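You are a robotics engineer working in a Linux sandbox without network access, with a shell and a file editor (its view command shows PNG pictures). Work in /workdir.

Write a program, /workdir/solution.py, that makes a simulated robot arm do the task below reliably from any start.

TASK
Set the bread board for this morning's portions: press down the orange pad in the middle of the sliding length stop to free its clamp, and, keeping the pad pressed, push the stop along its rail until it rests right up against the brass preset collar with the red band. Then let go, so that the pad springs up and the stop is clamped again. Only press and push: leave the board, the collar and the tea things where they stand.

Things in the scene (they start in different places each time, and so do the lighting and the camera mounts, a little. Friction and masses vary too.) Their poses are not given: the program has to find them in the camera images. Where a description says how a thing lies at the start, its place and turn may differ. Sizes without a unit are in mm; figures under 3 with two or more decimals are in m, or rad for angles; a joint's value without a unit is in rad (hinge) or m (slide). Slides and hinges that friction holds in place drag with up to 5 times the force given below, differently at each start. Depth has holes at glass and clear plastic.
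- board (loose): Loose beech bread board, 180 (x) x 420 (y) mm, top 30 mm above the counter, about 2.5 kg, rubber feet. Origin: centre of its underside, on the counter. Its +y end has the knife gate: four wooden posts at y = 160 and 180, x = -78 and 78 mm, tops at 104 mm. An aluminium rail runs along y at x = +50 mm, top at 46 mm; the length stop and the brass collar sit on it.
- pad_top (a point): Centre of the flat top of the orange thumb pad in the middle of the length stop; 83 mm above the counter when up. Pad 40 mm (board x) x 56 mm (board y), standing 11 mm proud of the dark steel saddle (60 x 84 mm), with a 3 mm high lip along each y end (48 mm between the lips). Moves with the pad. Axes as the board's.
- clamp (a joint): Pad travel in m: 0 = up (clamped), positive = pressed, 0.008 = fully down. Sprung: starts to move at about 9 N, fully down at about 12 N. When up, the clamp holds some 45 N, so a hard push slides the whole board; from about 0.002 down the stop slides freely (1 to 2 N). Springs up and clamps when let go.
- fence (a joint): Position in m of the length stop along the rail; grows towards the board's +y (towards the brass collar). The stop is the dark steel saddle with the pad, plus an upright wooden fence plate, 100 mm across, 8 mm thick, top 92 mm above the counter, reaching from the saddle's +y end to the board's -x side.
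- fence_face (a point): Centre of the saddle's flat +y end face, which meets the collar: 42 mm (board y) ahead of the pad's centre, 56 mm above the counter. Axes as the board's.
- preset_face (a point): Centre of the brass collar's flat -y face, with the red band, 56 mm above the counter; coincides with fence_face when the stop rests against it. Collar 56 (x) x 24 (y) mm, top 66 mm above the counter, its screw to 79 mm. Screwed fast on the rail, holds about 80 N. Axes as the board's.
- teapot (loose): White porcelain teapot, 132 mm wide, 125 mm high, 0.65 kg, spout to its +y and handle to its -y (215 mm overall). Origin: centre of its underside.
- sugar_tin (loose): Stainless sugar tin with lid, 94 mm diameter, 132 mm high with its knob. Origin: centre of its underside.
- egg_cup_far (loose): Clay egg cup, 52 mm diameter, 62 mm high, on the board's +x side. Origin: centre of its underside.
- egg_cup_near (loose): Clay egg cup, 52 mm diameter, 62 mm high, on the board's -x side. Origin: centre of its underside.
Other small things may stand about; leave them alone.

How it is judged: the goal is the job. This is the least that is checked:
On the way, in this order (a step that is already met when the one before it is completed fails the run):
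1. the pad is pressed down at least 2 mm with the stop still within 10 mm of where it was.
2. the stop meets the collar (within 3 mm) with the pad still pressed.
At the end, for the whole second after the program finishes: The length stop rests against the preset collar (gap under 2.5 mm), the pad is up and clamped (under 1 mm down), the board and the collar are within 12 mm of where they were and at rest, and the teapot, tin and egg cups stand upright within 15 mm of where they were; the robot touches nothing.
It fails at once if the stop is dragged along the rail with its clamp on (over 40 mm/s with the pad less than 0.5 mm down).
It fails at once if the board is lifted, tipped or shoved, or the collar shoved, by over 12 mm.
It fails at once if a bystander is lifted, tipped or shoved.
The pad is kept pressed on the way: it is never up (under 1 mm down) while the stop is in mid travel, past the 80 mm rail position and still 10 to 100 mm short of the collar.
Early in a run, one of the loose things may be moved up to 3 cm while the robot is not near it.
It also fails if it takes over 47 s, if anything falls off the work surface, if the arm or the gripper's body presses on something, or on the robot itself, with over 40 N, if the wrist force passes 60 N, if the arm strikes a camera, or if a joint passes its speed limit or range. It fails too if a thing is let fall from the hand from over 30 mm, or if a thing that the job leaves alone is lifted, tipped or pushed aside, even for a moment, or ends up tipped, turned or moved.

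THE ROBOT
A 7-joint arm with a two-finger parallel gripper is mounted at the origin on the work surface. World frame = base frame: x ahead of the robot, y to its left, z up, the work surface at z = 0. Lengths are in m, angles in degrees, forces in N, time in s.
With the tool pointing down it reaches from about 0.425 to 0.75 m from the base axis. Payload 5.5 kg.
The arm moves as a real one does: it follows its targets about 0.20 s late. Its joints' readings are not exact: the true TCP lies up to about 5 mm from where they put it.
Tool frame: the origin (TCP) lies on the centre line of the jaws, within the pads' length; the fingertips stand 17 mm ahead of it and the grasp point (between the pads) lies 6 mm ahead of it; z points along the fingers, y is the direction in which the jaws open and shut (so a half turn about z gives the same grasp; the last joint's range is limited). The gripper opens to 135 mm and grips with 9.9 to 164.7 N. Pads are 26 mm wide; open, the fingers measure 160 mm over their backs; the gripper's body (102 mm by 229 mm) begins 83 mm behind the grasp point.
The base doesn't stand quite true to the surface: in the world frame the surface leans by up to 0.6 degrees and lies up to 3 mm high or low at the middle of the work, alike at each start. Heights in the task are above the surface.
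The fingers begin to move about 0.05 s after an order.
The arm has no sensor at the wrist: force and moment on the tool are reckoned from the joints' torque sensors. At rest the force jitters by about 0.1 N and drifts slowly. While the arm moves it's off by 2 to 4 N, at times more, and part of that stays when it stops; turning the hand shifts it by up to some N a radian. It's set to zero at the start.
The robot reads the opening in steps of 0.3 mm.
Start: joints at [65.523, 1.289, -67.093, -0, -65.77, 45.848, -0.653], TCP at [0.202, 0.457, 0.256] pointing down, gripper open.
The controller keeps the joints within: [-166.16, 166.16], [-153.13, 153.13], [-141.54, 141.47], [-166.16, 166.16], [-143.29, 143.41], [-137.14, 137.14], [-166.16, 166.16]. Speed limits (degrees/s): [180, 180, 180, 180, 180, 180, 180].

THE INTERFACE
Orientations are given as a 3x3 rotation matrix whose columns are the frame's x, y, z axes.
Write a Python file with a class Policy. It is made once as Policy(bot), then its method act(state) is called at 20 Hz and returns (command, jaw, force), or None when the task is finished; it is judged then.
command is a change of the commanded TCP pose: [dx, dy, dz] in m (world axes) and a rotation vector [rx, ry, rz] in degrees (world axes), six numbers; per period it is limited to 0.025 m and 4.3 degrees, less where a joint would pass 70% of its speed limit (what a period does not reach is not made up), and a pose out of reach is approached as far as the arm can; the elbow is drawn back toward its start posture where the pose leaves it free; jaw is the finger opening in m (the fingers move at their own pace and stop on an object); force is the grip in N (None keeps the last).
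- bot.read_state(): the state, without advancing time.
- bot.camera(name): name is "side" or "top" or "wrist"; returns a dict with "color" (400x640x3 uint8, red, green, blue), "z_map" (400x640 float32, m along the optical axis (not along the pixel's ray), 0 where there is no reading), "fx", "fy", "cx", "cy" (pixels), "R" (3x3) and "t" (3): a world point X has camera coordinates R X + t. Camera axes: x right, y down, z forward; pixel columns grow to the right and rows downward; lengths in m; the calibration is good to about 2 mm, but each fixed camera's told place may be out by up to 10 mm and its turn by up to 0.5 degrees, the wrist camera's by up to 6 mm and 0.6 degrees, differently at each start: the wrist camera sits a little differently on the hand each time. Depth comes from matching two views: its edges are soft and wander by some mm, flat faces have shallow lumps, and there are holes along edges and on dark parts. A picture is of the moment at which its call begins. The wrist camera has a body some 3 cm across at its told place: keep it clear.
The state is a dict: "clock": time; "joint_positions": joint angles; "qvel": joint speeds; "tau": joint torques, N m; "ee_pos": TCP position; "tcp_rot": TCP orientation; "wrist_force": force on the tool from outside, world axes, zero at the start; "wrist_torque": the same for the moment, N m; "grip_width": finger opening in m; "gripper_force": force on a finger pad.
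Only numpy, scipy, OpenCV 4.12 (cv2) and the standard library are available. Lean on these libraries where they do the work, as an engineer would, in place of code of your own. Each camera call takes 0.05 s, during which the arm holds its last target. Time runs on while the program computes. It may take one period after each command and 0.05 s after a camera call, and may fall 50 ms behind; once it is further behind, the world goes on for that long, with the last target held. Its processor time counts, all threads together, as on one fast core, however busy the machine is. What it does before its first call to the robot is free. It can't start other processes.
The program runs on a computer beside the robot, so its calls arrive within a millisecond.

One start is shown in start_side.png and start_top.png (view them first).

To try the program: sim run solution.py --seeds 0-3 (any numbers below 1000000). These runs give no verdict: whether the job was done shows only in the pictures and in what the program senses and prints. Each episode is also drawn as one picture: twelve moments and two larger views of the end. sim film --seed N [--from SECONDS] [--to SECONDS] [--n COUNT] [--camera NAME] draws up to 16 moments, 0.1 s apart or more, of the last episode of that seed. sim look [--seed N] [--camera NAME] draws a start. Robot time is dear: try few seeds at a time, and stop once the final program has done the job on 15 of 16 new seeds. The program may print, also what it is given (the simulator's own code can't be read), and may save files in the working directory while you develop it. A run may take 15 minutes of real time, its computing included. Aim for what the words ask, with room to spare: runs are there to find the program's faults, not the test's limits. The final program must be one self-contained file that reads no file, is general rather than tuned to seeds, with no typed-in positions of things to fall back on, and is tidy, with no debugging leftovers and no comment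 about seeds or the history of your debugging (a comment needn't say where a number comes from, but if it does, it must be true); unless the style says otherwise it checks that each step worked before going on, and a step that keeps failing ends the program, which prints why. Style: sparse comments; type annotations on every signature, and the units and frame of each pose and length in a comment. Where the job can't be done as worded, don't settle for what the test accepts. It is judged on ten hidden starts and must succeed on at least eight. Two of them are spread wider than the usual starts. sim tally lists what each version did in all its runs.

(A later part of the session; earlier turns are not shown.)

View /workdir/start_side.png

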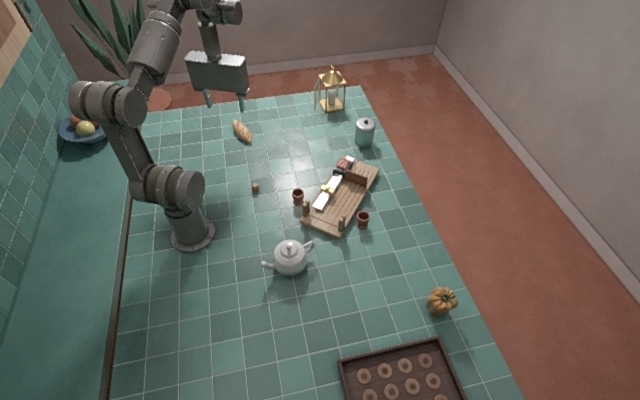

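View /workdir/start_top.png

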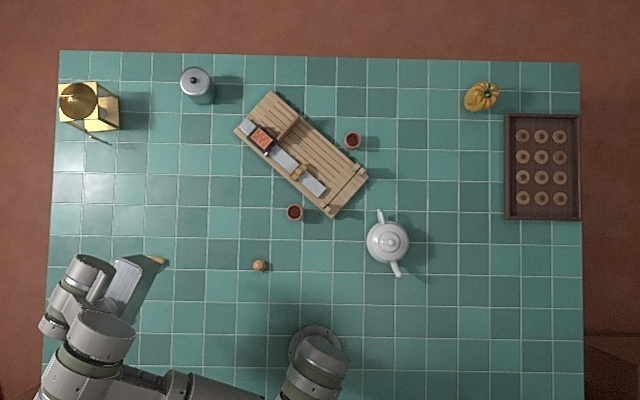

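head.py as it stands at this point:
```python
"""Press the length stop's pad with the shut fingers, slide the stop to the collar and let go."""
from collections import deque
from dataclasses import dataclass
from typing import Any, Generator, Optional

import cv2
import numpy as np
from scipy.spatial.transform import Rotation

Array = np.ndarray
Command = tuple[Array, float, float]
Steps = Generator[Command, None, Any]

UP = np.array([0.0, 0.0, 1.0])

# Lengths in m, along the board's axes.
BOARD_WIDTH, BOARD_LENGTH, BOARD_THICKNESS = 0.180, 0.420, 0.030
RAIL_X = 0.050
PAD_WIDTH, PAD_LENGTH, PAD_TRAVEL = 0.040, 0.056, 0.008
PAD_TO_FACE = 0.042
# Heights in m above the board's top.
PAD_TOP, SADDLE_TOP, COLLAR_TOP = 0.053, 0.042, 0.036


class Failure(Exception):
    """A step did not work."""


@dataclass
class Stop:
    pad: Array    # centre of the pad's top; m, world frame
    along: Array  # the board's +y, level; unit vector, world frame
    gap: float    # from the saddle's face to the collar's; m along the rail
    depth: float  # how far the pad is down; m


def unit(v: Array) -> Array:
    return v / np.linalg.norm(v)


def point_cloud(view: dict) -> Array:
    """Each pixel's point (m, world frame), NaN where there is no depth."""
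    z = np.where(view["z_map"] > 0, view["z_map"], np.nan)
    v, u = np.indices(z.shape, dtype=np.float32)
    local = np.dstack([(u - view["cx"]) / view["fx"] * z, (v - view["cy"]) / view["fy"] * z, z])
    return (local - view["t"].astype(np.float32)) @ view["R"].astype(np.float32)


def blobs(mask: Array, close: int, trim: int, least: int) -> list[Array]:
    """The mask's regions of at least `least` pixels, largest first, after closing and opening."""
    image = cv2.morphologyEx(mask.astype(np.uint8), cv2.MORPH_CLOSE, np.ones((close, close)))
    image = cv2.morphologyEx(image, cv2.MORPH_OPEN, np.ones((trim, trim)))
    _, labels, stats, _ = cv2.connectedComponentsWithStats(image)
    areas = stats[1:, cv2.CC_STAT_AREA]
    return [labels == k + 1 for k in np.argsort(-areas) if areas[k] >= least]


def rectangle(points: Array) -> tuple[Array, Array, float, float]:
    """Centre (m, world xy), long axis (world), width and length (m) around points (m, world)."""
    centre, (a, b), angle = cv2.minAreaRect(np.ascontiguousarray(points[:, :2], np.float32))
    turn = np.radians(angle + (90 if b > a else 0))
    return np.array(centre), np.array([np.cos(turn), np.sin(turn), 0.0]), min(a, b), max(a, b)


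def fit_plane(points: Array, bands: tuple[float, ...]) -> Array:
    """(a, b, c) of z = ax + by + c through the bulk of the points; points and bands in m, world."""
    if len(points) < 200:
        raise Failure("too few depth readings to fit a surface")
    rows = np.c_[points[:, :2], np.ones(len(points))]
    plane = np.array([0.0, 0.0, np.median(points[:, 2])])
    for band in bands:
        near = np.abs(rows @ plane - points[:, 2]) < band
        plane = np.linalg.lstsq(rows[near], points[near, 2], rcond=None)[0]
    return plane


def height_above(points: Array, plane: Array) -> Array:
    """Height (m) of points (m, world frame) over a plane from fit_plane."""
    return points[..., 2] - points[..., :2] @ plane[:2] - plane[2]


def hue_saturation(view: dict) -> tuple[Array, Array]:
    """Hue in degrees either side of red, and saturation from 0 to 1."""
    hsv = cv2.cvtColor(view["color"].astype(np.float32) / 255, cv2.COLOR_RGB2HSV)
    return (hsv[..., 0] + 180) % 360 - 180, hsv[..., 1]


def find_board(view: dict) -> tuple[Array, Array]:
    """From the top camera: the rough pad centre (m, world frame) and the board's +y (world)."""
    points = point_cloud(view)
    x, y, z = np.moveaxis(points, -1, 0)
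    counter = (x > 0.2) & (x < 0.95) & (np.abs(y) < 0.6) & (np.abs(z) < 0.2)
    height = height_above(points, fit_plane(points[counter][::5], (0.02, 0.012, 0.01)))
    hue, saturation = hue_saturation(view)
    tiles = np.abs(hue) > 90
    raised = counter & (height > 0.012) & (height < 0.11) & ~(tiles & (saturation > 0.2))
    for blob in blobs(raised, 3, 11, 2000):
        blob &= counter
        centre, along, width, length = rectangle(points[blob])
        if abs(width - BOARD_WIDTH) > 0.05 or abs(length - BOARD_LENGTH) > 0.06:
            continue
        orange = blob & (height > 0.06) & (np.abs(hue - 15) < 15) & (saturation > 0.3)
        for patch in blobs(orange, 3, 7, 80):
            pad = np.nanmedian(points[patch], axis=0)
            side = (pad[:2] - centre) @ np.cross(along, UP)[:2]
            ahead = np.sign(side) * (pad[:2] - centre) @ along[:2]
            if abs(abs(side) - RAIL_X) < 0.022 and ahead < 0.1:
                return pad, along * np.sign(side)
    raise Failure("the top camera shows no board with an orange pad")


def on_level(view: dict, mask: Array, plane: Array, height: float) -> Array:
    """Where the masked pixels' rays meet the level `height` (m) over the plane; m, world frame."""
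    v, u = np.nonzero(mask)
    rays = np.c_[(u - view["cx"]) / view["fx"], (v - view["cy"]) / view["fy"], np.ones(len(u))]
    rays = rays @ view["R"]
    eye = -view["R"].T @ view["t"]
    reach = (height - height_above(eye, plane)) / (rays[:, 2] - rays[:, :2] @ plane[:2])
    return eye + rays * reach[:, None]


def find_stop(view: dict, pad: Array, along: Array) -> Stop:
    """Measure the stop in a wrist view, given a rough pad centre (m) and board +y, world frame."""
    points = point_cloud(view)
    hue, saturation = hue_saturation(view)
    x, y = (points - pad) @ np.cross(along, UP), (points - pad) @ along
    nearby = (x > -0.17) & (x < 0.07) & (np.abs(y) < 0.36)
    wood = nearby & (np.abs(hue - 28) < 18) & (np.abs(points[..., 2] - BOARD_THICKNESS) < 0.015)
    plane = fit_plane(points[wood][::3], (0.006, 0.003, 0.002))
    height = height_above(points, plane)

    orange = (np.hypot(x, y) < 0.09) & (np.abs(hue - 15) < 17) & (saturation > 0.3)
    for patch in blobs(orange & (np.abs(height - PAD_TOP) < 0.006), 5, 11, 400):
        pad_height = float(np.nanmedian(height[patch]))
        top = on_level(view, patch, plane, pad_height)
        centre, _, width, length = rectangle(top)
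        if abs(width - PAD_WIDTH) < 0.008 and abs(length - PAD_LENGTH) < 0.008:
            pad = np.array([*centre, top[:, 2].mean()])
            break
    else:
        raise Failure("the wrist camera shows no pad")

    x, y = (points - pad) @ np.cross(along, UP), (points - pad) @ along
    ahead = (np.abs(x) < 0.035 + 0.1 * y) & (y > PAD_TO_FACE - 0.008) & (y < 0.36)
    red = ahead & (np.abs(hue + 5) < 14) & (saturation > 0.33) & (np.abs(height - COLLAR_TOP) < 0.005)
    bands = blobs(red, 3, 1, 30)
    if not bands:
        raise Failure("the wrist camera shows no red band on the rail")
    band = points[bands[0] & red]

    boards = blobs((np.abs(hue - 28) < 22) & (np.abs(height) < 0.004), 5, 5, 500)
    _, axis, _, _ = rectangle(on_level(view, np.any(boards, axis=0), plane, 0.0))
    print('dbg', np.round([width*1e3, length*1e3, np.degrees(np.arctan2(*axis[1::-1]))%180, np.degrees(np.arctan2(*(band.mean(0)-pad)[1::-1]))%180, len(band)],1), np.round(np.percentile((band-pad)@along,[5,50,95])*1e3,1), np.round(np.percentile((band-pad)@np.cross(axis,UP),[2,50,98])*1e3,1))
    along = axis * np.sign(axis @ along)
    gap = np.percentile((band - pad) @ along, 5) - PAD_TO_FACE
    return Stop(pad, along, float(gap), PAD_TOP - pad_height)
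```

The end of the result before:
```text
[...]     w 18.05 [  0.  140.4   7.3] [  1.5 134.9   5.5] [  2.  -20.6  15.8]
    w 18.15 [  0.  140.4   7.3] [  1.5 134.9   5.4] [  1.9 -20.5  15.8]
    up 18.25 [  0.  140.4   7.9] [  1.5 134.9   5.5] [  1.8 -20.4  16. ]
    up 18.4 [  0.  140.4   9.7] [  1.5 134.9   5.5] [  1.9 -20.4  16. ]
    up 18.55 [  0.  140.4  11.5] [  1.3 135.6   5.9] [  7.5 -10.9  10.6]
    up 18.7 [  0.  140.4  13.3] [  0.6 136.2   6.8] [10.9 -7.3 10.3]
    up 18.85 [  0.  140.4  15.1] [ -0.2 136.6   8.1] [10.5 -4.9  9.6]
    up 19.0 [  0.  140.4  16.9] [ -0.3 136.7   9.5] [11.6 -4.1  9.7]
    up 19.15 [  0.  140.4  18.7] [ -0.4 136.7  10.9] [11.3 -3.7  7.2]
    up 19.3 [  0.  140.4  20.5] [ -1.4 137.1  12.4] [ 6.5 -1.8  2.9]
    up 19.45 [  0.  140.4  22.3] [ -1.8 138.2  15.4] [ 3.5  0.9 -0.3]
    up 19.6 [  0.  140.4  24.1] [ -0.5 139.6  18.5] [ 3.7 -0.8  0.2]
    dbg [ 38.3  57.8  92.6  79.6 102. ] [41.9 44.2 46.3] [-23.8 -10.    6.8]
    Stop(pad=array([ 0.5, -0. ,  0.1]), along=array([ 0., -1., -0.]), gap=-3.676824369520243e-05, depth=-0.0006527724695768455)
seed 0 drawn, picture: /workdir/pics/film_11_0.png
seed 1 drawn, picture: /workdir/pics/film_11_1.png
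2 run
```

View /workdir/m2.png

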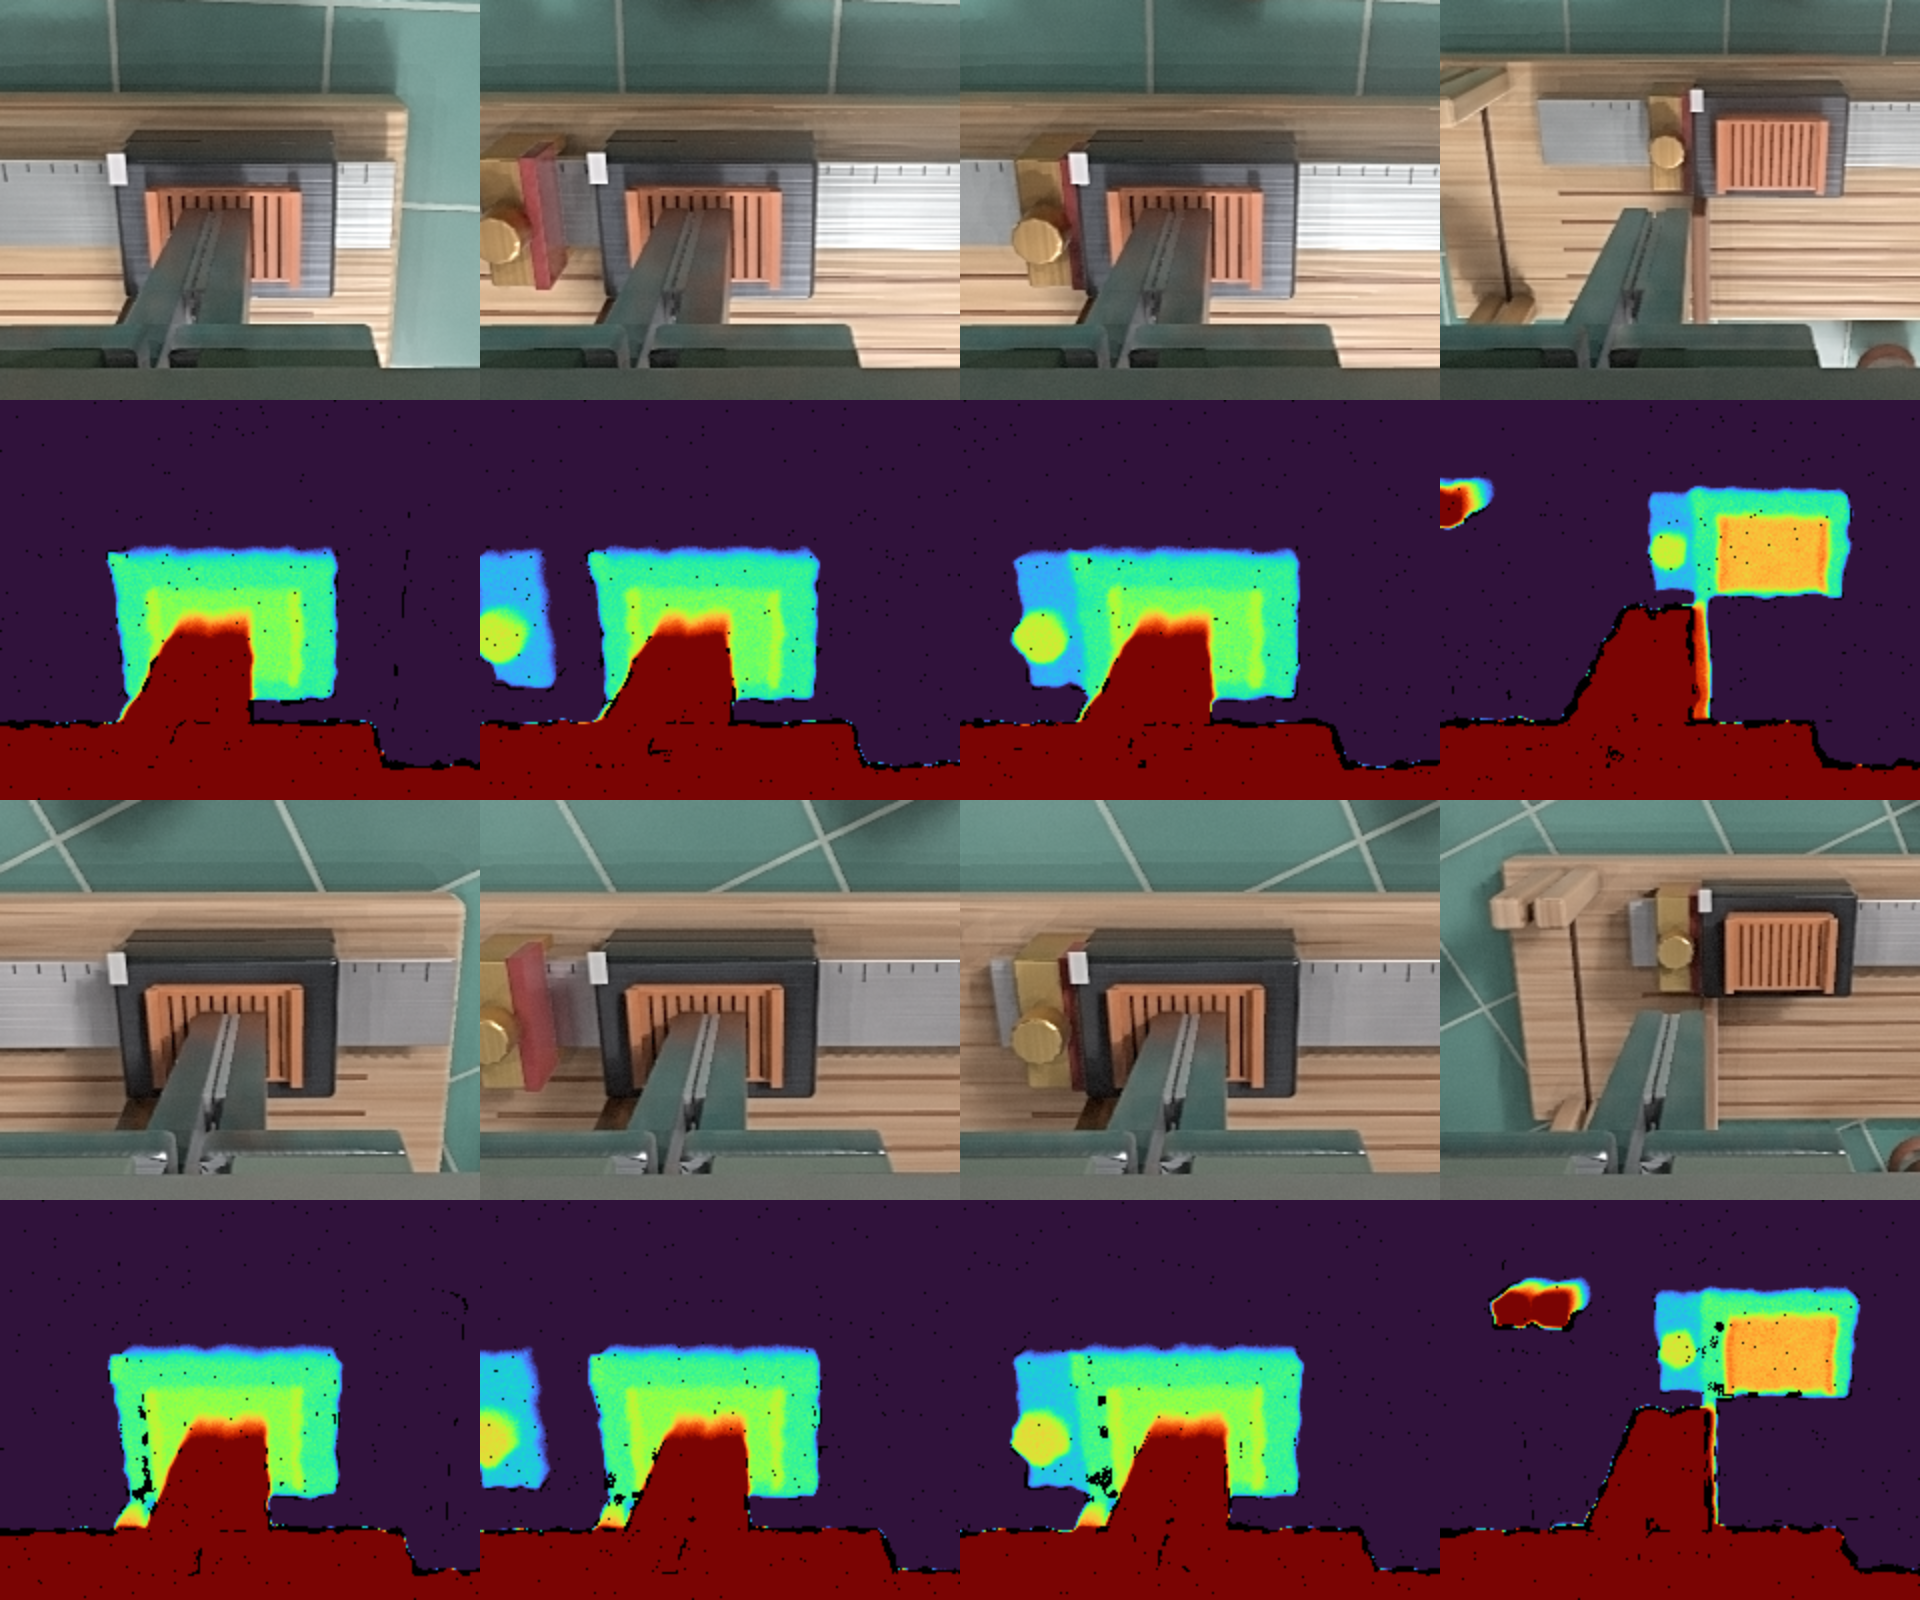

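```bash
cd /workdir; python3 - <<'E'
s=open('head.py').read()
s=s[:s.index('def on_level')]
s=s.replace('''@dataclass
class Stop:
    pad: Array    # centre of the pad's top; m, world frame
    along: Array  # the board's +y, level; unit vector, world frame
    gap: float    # from the saddle's face to the collar's; m along the rail
    depth: float  # how far the pad is down; m


''','').replace("from dataclasses import dataclass\n","")
s=s.replace('''PAD_TOP, SADDLE_TOP, COLLAR_TOP = 0.053, 0.042, 0.036
''','''PAD_TOP, COLLAR_TOP, SCREW_TOP = 0.053, 0.036, 0.049
''').replace("PAD_TO_FACE = 0.042\n","PAD_TO_FACE, FACE_TO_SCREW = 0.042, 0.012\n")
s+='''def middle(values: Array) -> float:
    return float(np.percentile(values, [2, 98]).mean())


class CloseUp:
    """A wrist view of the board, given a rough pad centre (m) and the board's +y (world frame)."""

    def __init__(self, view: dict, pad: Array, along: Array) -> None:
        self.view, self.along = view, along
        self.points = point_cloud(view)
        self.hue, self.saturation = hue_saturation(view)
        x, y = self.offsets(pad)
        wood = (x > -0.17) & (x < 0.07) & (np.abs(y) < 0.3) & (np.abs(self.hue - 28) < 20)
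        wood &= np.abs(self.points[..., 2] - BOARD_THICKNESS) < 0.016
        self.plane = fit_plane(self.points[wood][::5], (0.006, 0.003, 0.002))
        self.height = height_above(self.points, self.plane)
        self.orange = (np.abs(self.hue - 15) < 17) & (self.saturation > 0.3)

    def offsets(self, origin: Array) -> tuple[Array, Array]:
        """Each pixel's x and y (m, board axes) from an origin (m, world frame)."""
        relative = self.points - origin.astype(np.float32)
        return relative @ np.cross(self.along, UP), relative @ self.along

    def project(self, mask: Array, height: float) -> Array:
        """Where the pixels' rays cross the level `height` (m) over the board; m, world frame."""
        view = self.view
        v, u = np.nonzero(mask)
        rays = np.c_[(u - view["cx"]) / view["fx"], (v - view["cy"]) / view["fy"], np.ones(len(u))]
        rays = rays @ view["R"]
        eye = -view["R"].T @ view["t"]
        slope = rays[:, 2] - rays[:, :2] @ self.plane[:2]
        return eye + rays * ((height - height_above(eye, self.plane)) / slope)[:, None]

    def find_pad(self, rough: Array) -> Array:
        """Centre of the top of the pad, up and in full view; both m, world frame."""
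        x, y = self.offsets(rough)
        mask = self.orange & (np.hypot(x, y) < 0.1) & (np.abs(self.height - PAD_TOP) < 0.006)
        for patch in blobs(mask, 5, 11, 400):
            top = self.project(patch, PAD_TOP)
            centre, _, width, length = rectangle(top)
            if abs(width - PAD_WIDTH) < 0.008 and abs(length - PAD_LENGTH) < 0.009:
                return np.array([*centre, top[:, 2].mean()])
        raise Failure("the wrist camera shows no pad")

    def find_collar(self, pad: Array) -> Array:
        """Centre of the screw on the red-banded collar ahead of the pad; both m, world frame."""
        x, y = self.offsets(pad)
        ahead = (np.abs(x) < 0.02 + 0.1 * y) & (y > PAD_TO_FACE + 0.003) & (y < 0.33)
        mask = ahead & (np.abs(self.height - SCREW_TOP) < 0.005)
        red = (np.abs(self.hue + 3) < 16) & (self.saturation > 0.3)
        for patch in blobs(mask, 3, 5, 60):
            top = self.project(patch, SCREW_TOP)
            screw = top.mean(axis=0)
            beside = np.hypot(x - (screw - pad) @ np.cross(self.along, UP),
                              y - (screw - pad) @ self.along) < 0.03
            collar = beside & (np.abs(self.height - COLLAR_TOP) < 0.005)
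            if rectangle(top)[3] < 0.026 and collar.sum() > len(top):
                print('dbg', len(top), rectangle(top)[2:], collar.sum(), (collar & red).sum(), np.percentile(y[collar & red], [5, 50, 95]) - (screw - pad) @ self.along)
                return screw
        raise Failure("the wrist camera shows no collar on the rail")

    def read_stop(self, rough: Array) -> tuple[float, float]:
        """Pad travel and gap to the collar (m), for a pad centred near `rough` (m, world frame)."""
        x, y = self.offsets(rough)
        mask = self.orange & (np.abs(x) < 0.026) & (np.abs(y) < 0.04)
        mask &= (self.height > PAD_TOP - PAD_TRAVEL - 0.002) & (self.height < PAD_TOP + 0.005)
        if mask.sum() < 200:
            raise Failure("the wrist camera has lost the pad")
        centre = middle(y[mask])
        flat = mask & (np.abs(y - centre) < PAD_LENGTH / 2 - 0.006)
        pad = rough + centre * self.along
        gap = (self.find_collar(pad) - pad) @ self.along - PAD_TO_FACE - FACE_TO_SCREW
        print('dbg2', mask.sum(), flat.sum(), np.percentile(y[mask], [2, 98]))
        return PAD_TOP - float(np.median(self.height[flat])), float(gap)

    def finger_offset(self, tcp: Array, turn: Array) -> float:
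        """Where this camera sees the shut fingers' middle: m along tool y, from the TCP (world)."""
        x, y, z = np.moveaxis((self.points - tcp) @ turn, -1, 0)
        fingers = (np.abs(x) < 0.03) & (np.abs(y) < 0.03) & (z > -0.025) & (z < 0.005)
        if fingers.sum() < 100:
            raise Failure("the wrist camera shows no shut fingers")
        return middle(y[fingers & (np.abs(x - np.median(x[fingers])) < 0.0015)])
'''
open('head.py','w').write(s)
E
cat > b.py <<'E'
from head import *
import pickle,glob,time
np.set_printoptions(precision=4,suppress=True,linewidth=200)
for f in sorted(glob.glob('d/p_*')):
    d=pickle.load(open(f,'rb'));p,u=find_board(d['top']);print(f)
    for k in '01':
        t=time.time()
        try:
            c=CloseUp(d['w'+k],p,u);q=c.find_pad(p);s=c.find_collar(q);print(q,s,np.degrees(np.arctan2(*(s-q)[1::-1]))%180,c.read_stop(q),c.finger_offset(d['s'+k]['ee_pos'],d['s'+k]['tcp_rot']),time.time()-t)
        except Failure as e:print(e)
for f in sorted(glob.glob('d/e_*')):
    d=pickle.load(open(f,'rb'));p,u=d['pu'];print(f)
    for k in 'abce':
        c=d[k];eye=-c['R'].T@c['t'];eye2=-d['c']['R'].T@d['c']['t']
        q=p-u*.008+(u*((eye-eye2)@u) if k!='e' else 0);t=time.time()
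        print(k,CloseUp(c,q,u).read_stop(q),time.time()-t)
E
OMP_NUM_THREADS=1 python3 b.py
```

```text
d/p_502_-36.pkl
dbg 191 (0.017095092684030533, 0.01864244043827057) 630 204 [-0.0129 -0.0107 -0.0081]
dbg 191 (0.017095092684030533, 0.01864244043827057) 630 204 [-0.0129 -0.0107 -0.0081]
dbg2 1880 1348 [-0.0323  0.0288]
[ 0.4934 -0.0374  0.0818] [0.5522 0.161  0.0787] 73.49226296499957 (-0.0006428638659851521, 0.15464820113515024) 0.002281280527402227 0.05337715148925781
dbg 324 (0.017471561208367348, 0.018275529146194458) 1299 521 [-0.0119 -0.01   -0.0067]
dbg 324 (0.017471561208367348, 0.018275529146194458) 1299 521 [-0.0119 -0.01   -0.0067]
dbg2 3088 2254 [-0.0304  0.0285]
[ 0.4929 -0.0362  0.0825] [0.5519 0.1596 0.0796] 73.22520969406547 (-0.0006502489036291498, 0.15142182861355039) 0.002407102506840477 0.047313690185546875
d/p_525_124.pkl
dbg 190 (0.017865151166915894, 0.018657691776752472) 671 264 [-0.0115 -0.0088 -0.0054]
dbg 190 (0.017865151166915894, 0.018657691776752472) 671 264 [-0.0115 -0.0088 -0.0054]
dbg2 1641 1231 [-0.0282  0.0286]
[0.5287 0.1093 0.0864] [ 0.5393 -0.0773  0.0824] 93.26595862240751 (-0.0004726051919095309, 0.1327626465399465) -0.0023709916592851363 0.04313063621520996
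dbg 374 (0.016660939902067184, 0.023413600400090218) 1280 625 [-0.0113 -0.009  -0.0044]
dbg 374 (0.016660939902067184, 0.023413600400090218) 1280 625 [-0.0113 -0.009  -0.0044]
dbg2 2155 1554 [-0.0278  0.0296]
[0.5304 0.1085 0.0865] [ 0.5396 -0.0767  0.0826] 92.8364757374877 (-0.0005275791172123095, 0.13059545627533828) -0.002605932143015642 0.04542827606201172
d/p_646_-157.pkl
dbg 168 (0.015547869727015495, 0.016682974994182587) 652 190 [-0.012  -0.0101 -0.0076]
dbg 168 (0.015547869727015495, 0.016682974994182587) 652 190 [-0.012  -0.0101 -0.0076]
dbg2 1876 1355 [-0.0307  0.0298]
[ 0.6438 -0.1471  0.0841] [0.6548 0.0557 0.0799] 86.89798912891244 (-0.0008781300568110606, 0.1495619189010893) 0.0013825346980384373 0.04184842109680176
dbg 400 (0.01730400323867798, 0.02283918671309948) 1251 519 [-0.0122 -0.0102 -0.0066]
dbg 400 (0.01730400323867798, 0.02283918671309948) 1251 519 [-0.0122 -0.0102 -0.0066]
dbg2 2734 2012 [-0.0301  0.0292]
[ 0.6435 -0.1443  0.0843] [0.6552 0.0559 0.08  ] 86.63705954375304 (-0.001016508855808139, 0.147052467843136) 0.0013059443601592443 0.04783034324645996
d/p_648_97.pkl
dbg 209 (0.017083918675780296, 0.018394354730844498) 684 287 [-0.0116 -0.0093 -0.0056]
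dbg 209 (0.017083918675780296, 0.018394354730844498) 684 287 [-0.0116 -0.0093 -0.0056]
dbg2 1912 1369 [-0.0305  0.0294]
[0.6434 0.1013 0.0865] [ 0.5527 -0.0892  0.0846] 64.52043329581954 (-0.00034302710934445285, 0.15748422917113294) 0.0027474637630186443 0.04270124435424805
dbg 402 (0.01787124201655388, 0.02202412486076355) 1450 664 [-0.0112 -0.0091 -0.0048]
dbg 402 (0.01787124201655388, 0.02202412486076355) 1450 664 [-0.0112 -0.0091 -0.0048]
dbg2 2924 2105 [-0.0276  0.031 ]
[0.6429 0.1017 0.087 ] [ 0.5547 -0.0887  0.0852] 65.12715873944038 (-0.0005431761222792555, 0.15407632509798888) 0.0025273824013758847 0.041806697845458984
d/e_530_110.pkl
dbg 575 (0.0172403734177351, 0.023995062336325645) 1962 958 [-0.0104 -0.0084 -0.0038]
dbg2 2202 1506 [-0.0234  0.0314]
a (0.00792634020672732, 0.13073753228175086) 0.029699325561523438
dbg 530 (0.017813993617892265, 0.020943278446793556) 1601 680 [-0.0114 -0.0093 -0.0058]
dbg2 2272 1563 [-0.0237  0.0312]
b (0.007939402466557964, 0.020496586970266257) 0.0318145751953125
dbg 480 (0.016817085444927216, 0.020066773518919945) 1454 361 [-0.0119 -0.0085 -0.0063]
dbg2 2265 1576 [-0.0246  0.0308]
c (0.007819563017397821, -0.0014102382184017666) 0.030276775360107422
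dbg 252 (0.016853220760822296, 0.01796913333237171) 787 174 [-0.0123 -0.0097 -0.0069]
dbg2 2147 1632 [-0.0258  0.0306]
e (-0.0004953777713813043, -0.0005426258715549408) 0.03138279914855957
d/e_643_101.pkl
dbg 133 (0.005425604060292244, 0.014960027299821377) 1682 1029 [-0.0024 -0.0007  0.0036]
dbg2 2491 1560 [-0.0283  0.0278]
a (0.007720956769674728, 0.14672814262934233) 0.0262448787689209
dbg 541 (0.017987962812185287, 0.020837239921092987) 1644 681 [-0.0118 -0.0095 -0.006 ]
dbg2 2522 1576 [-0.0297  0.027 ]
b (0.007848880649636535, 0.025057010341373562) 0.026684045791625977
dbg 507 (0.017134560272097588, 0.020765000954270363) 1446 312 [-0.0113 -0.0088 -0.0068]
dbg2 2541 1583 [-0.0308  0.0259]
c (0.007840770949248295, -0.0009459544808940075) 0.028531312942504883
dbg 236 (0.01571662165224552, 0.017789188772439957) 840 183 [-0.0117 -0.0093 -0.0072]
dbg2 2335 1717 [-0.0321  0.0265]
e (-0.00045312006365419433, -0.00023944778084148202) 0.032358407974243164
```

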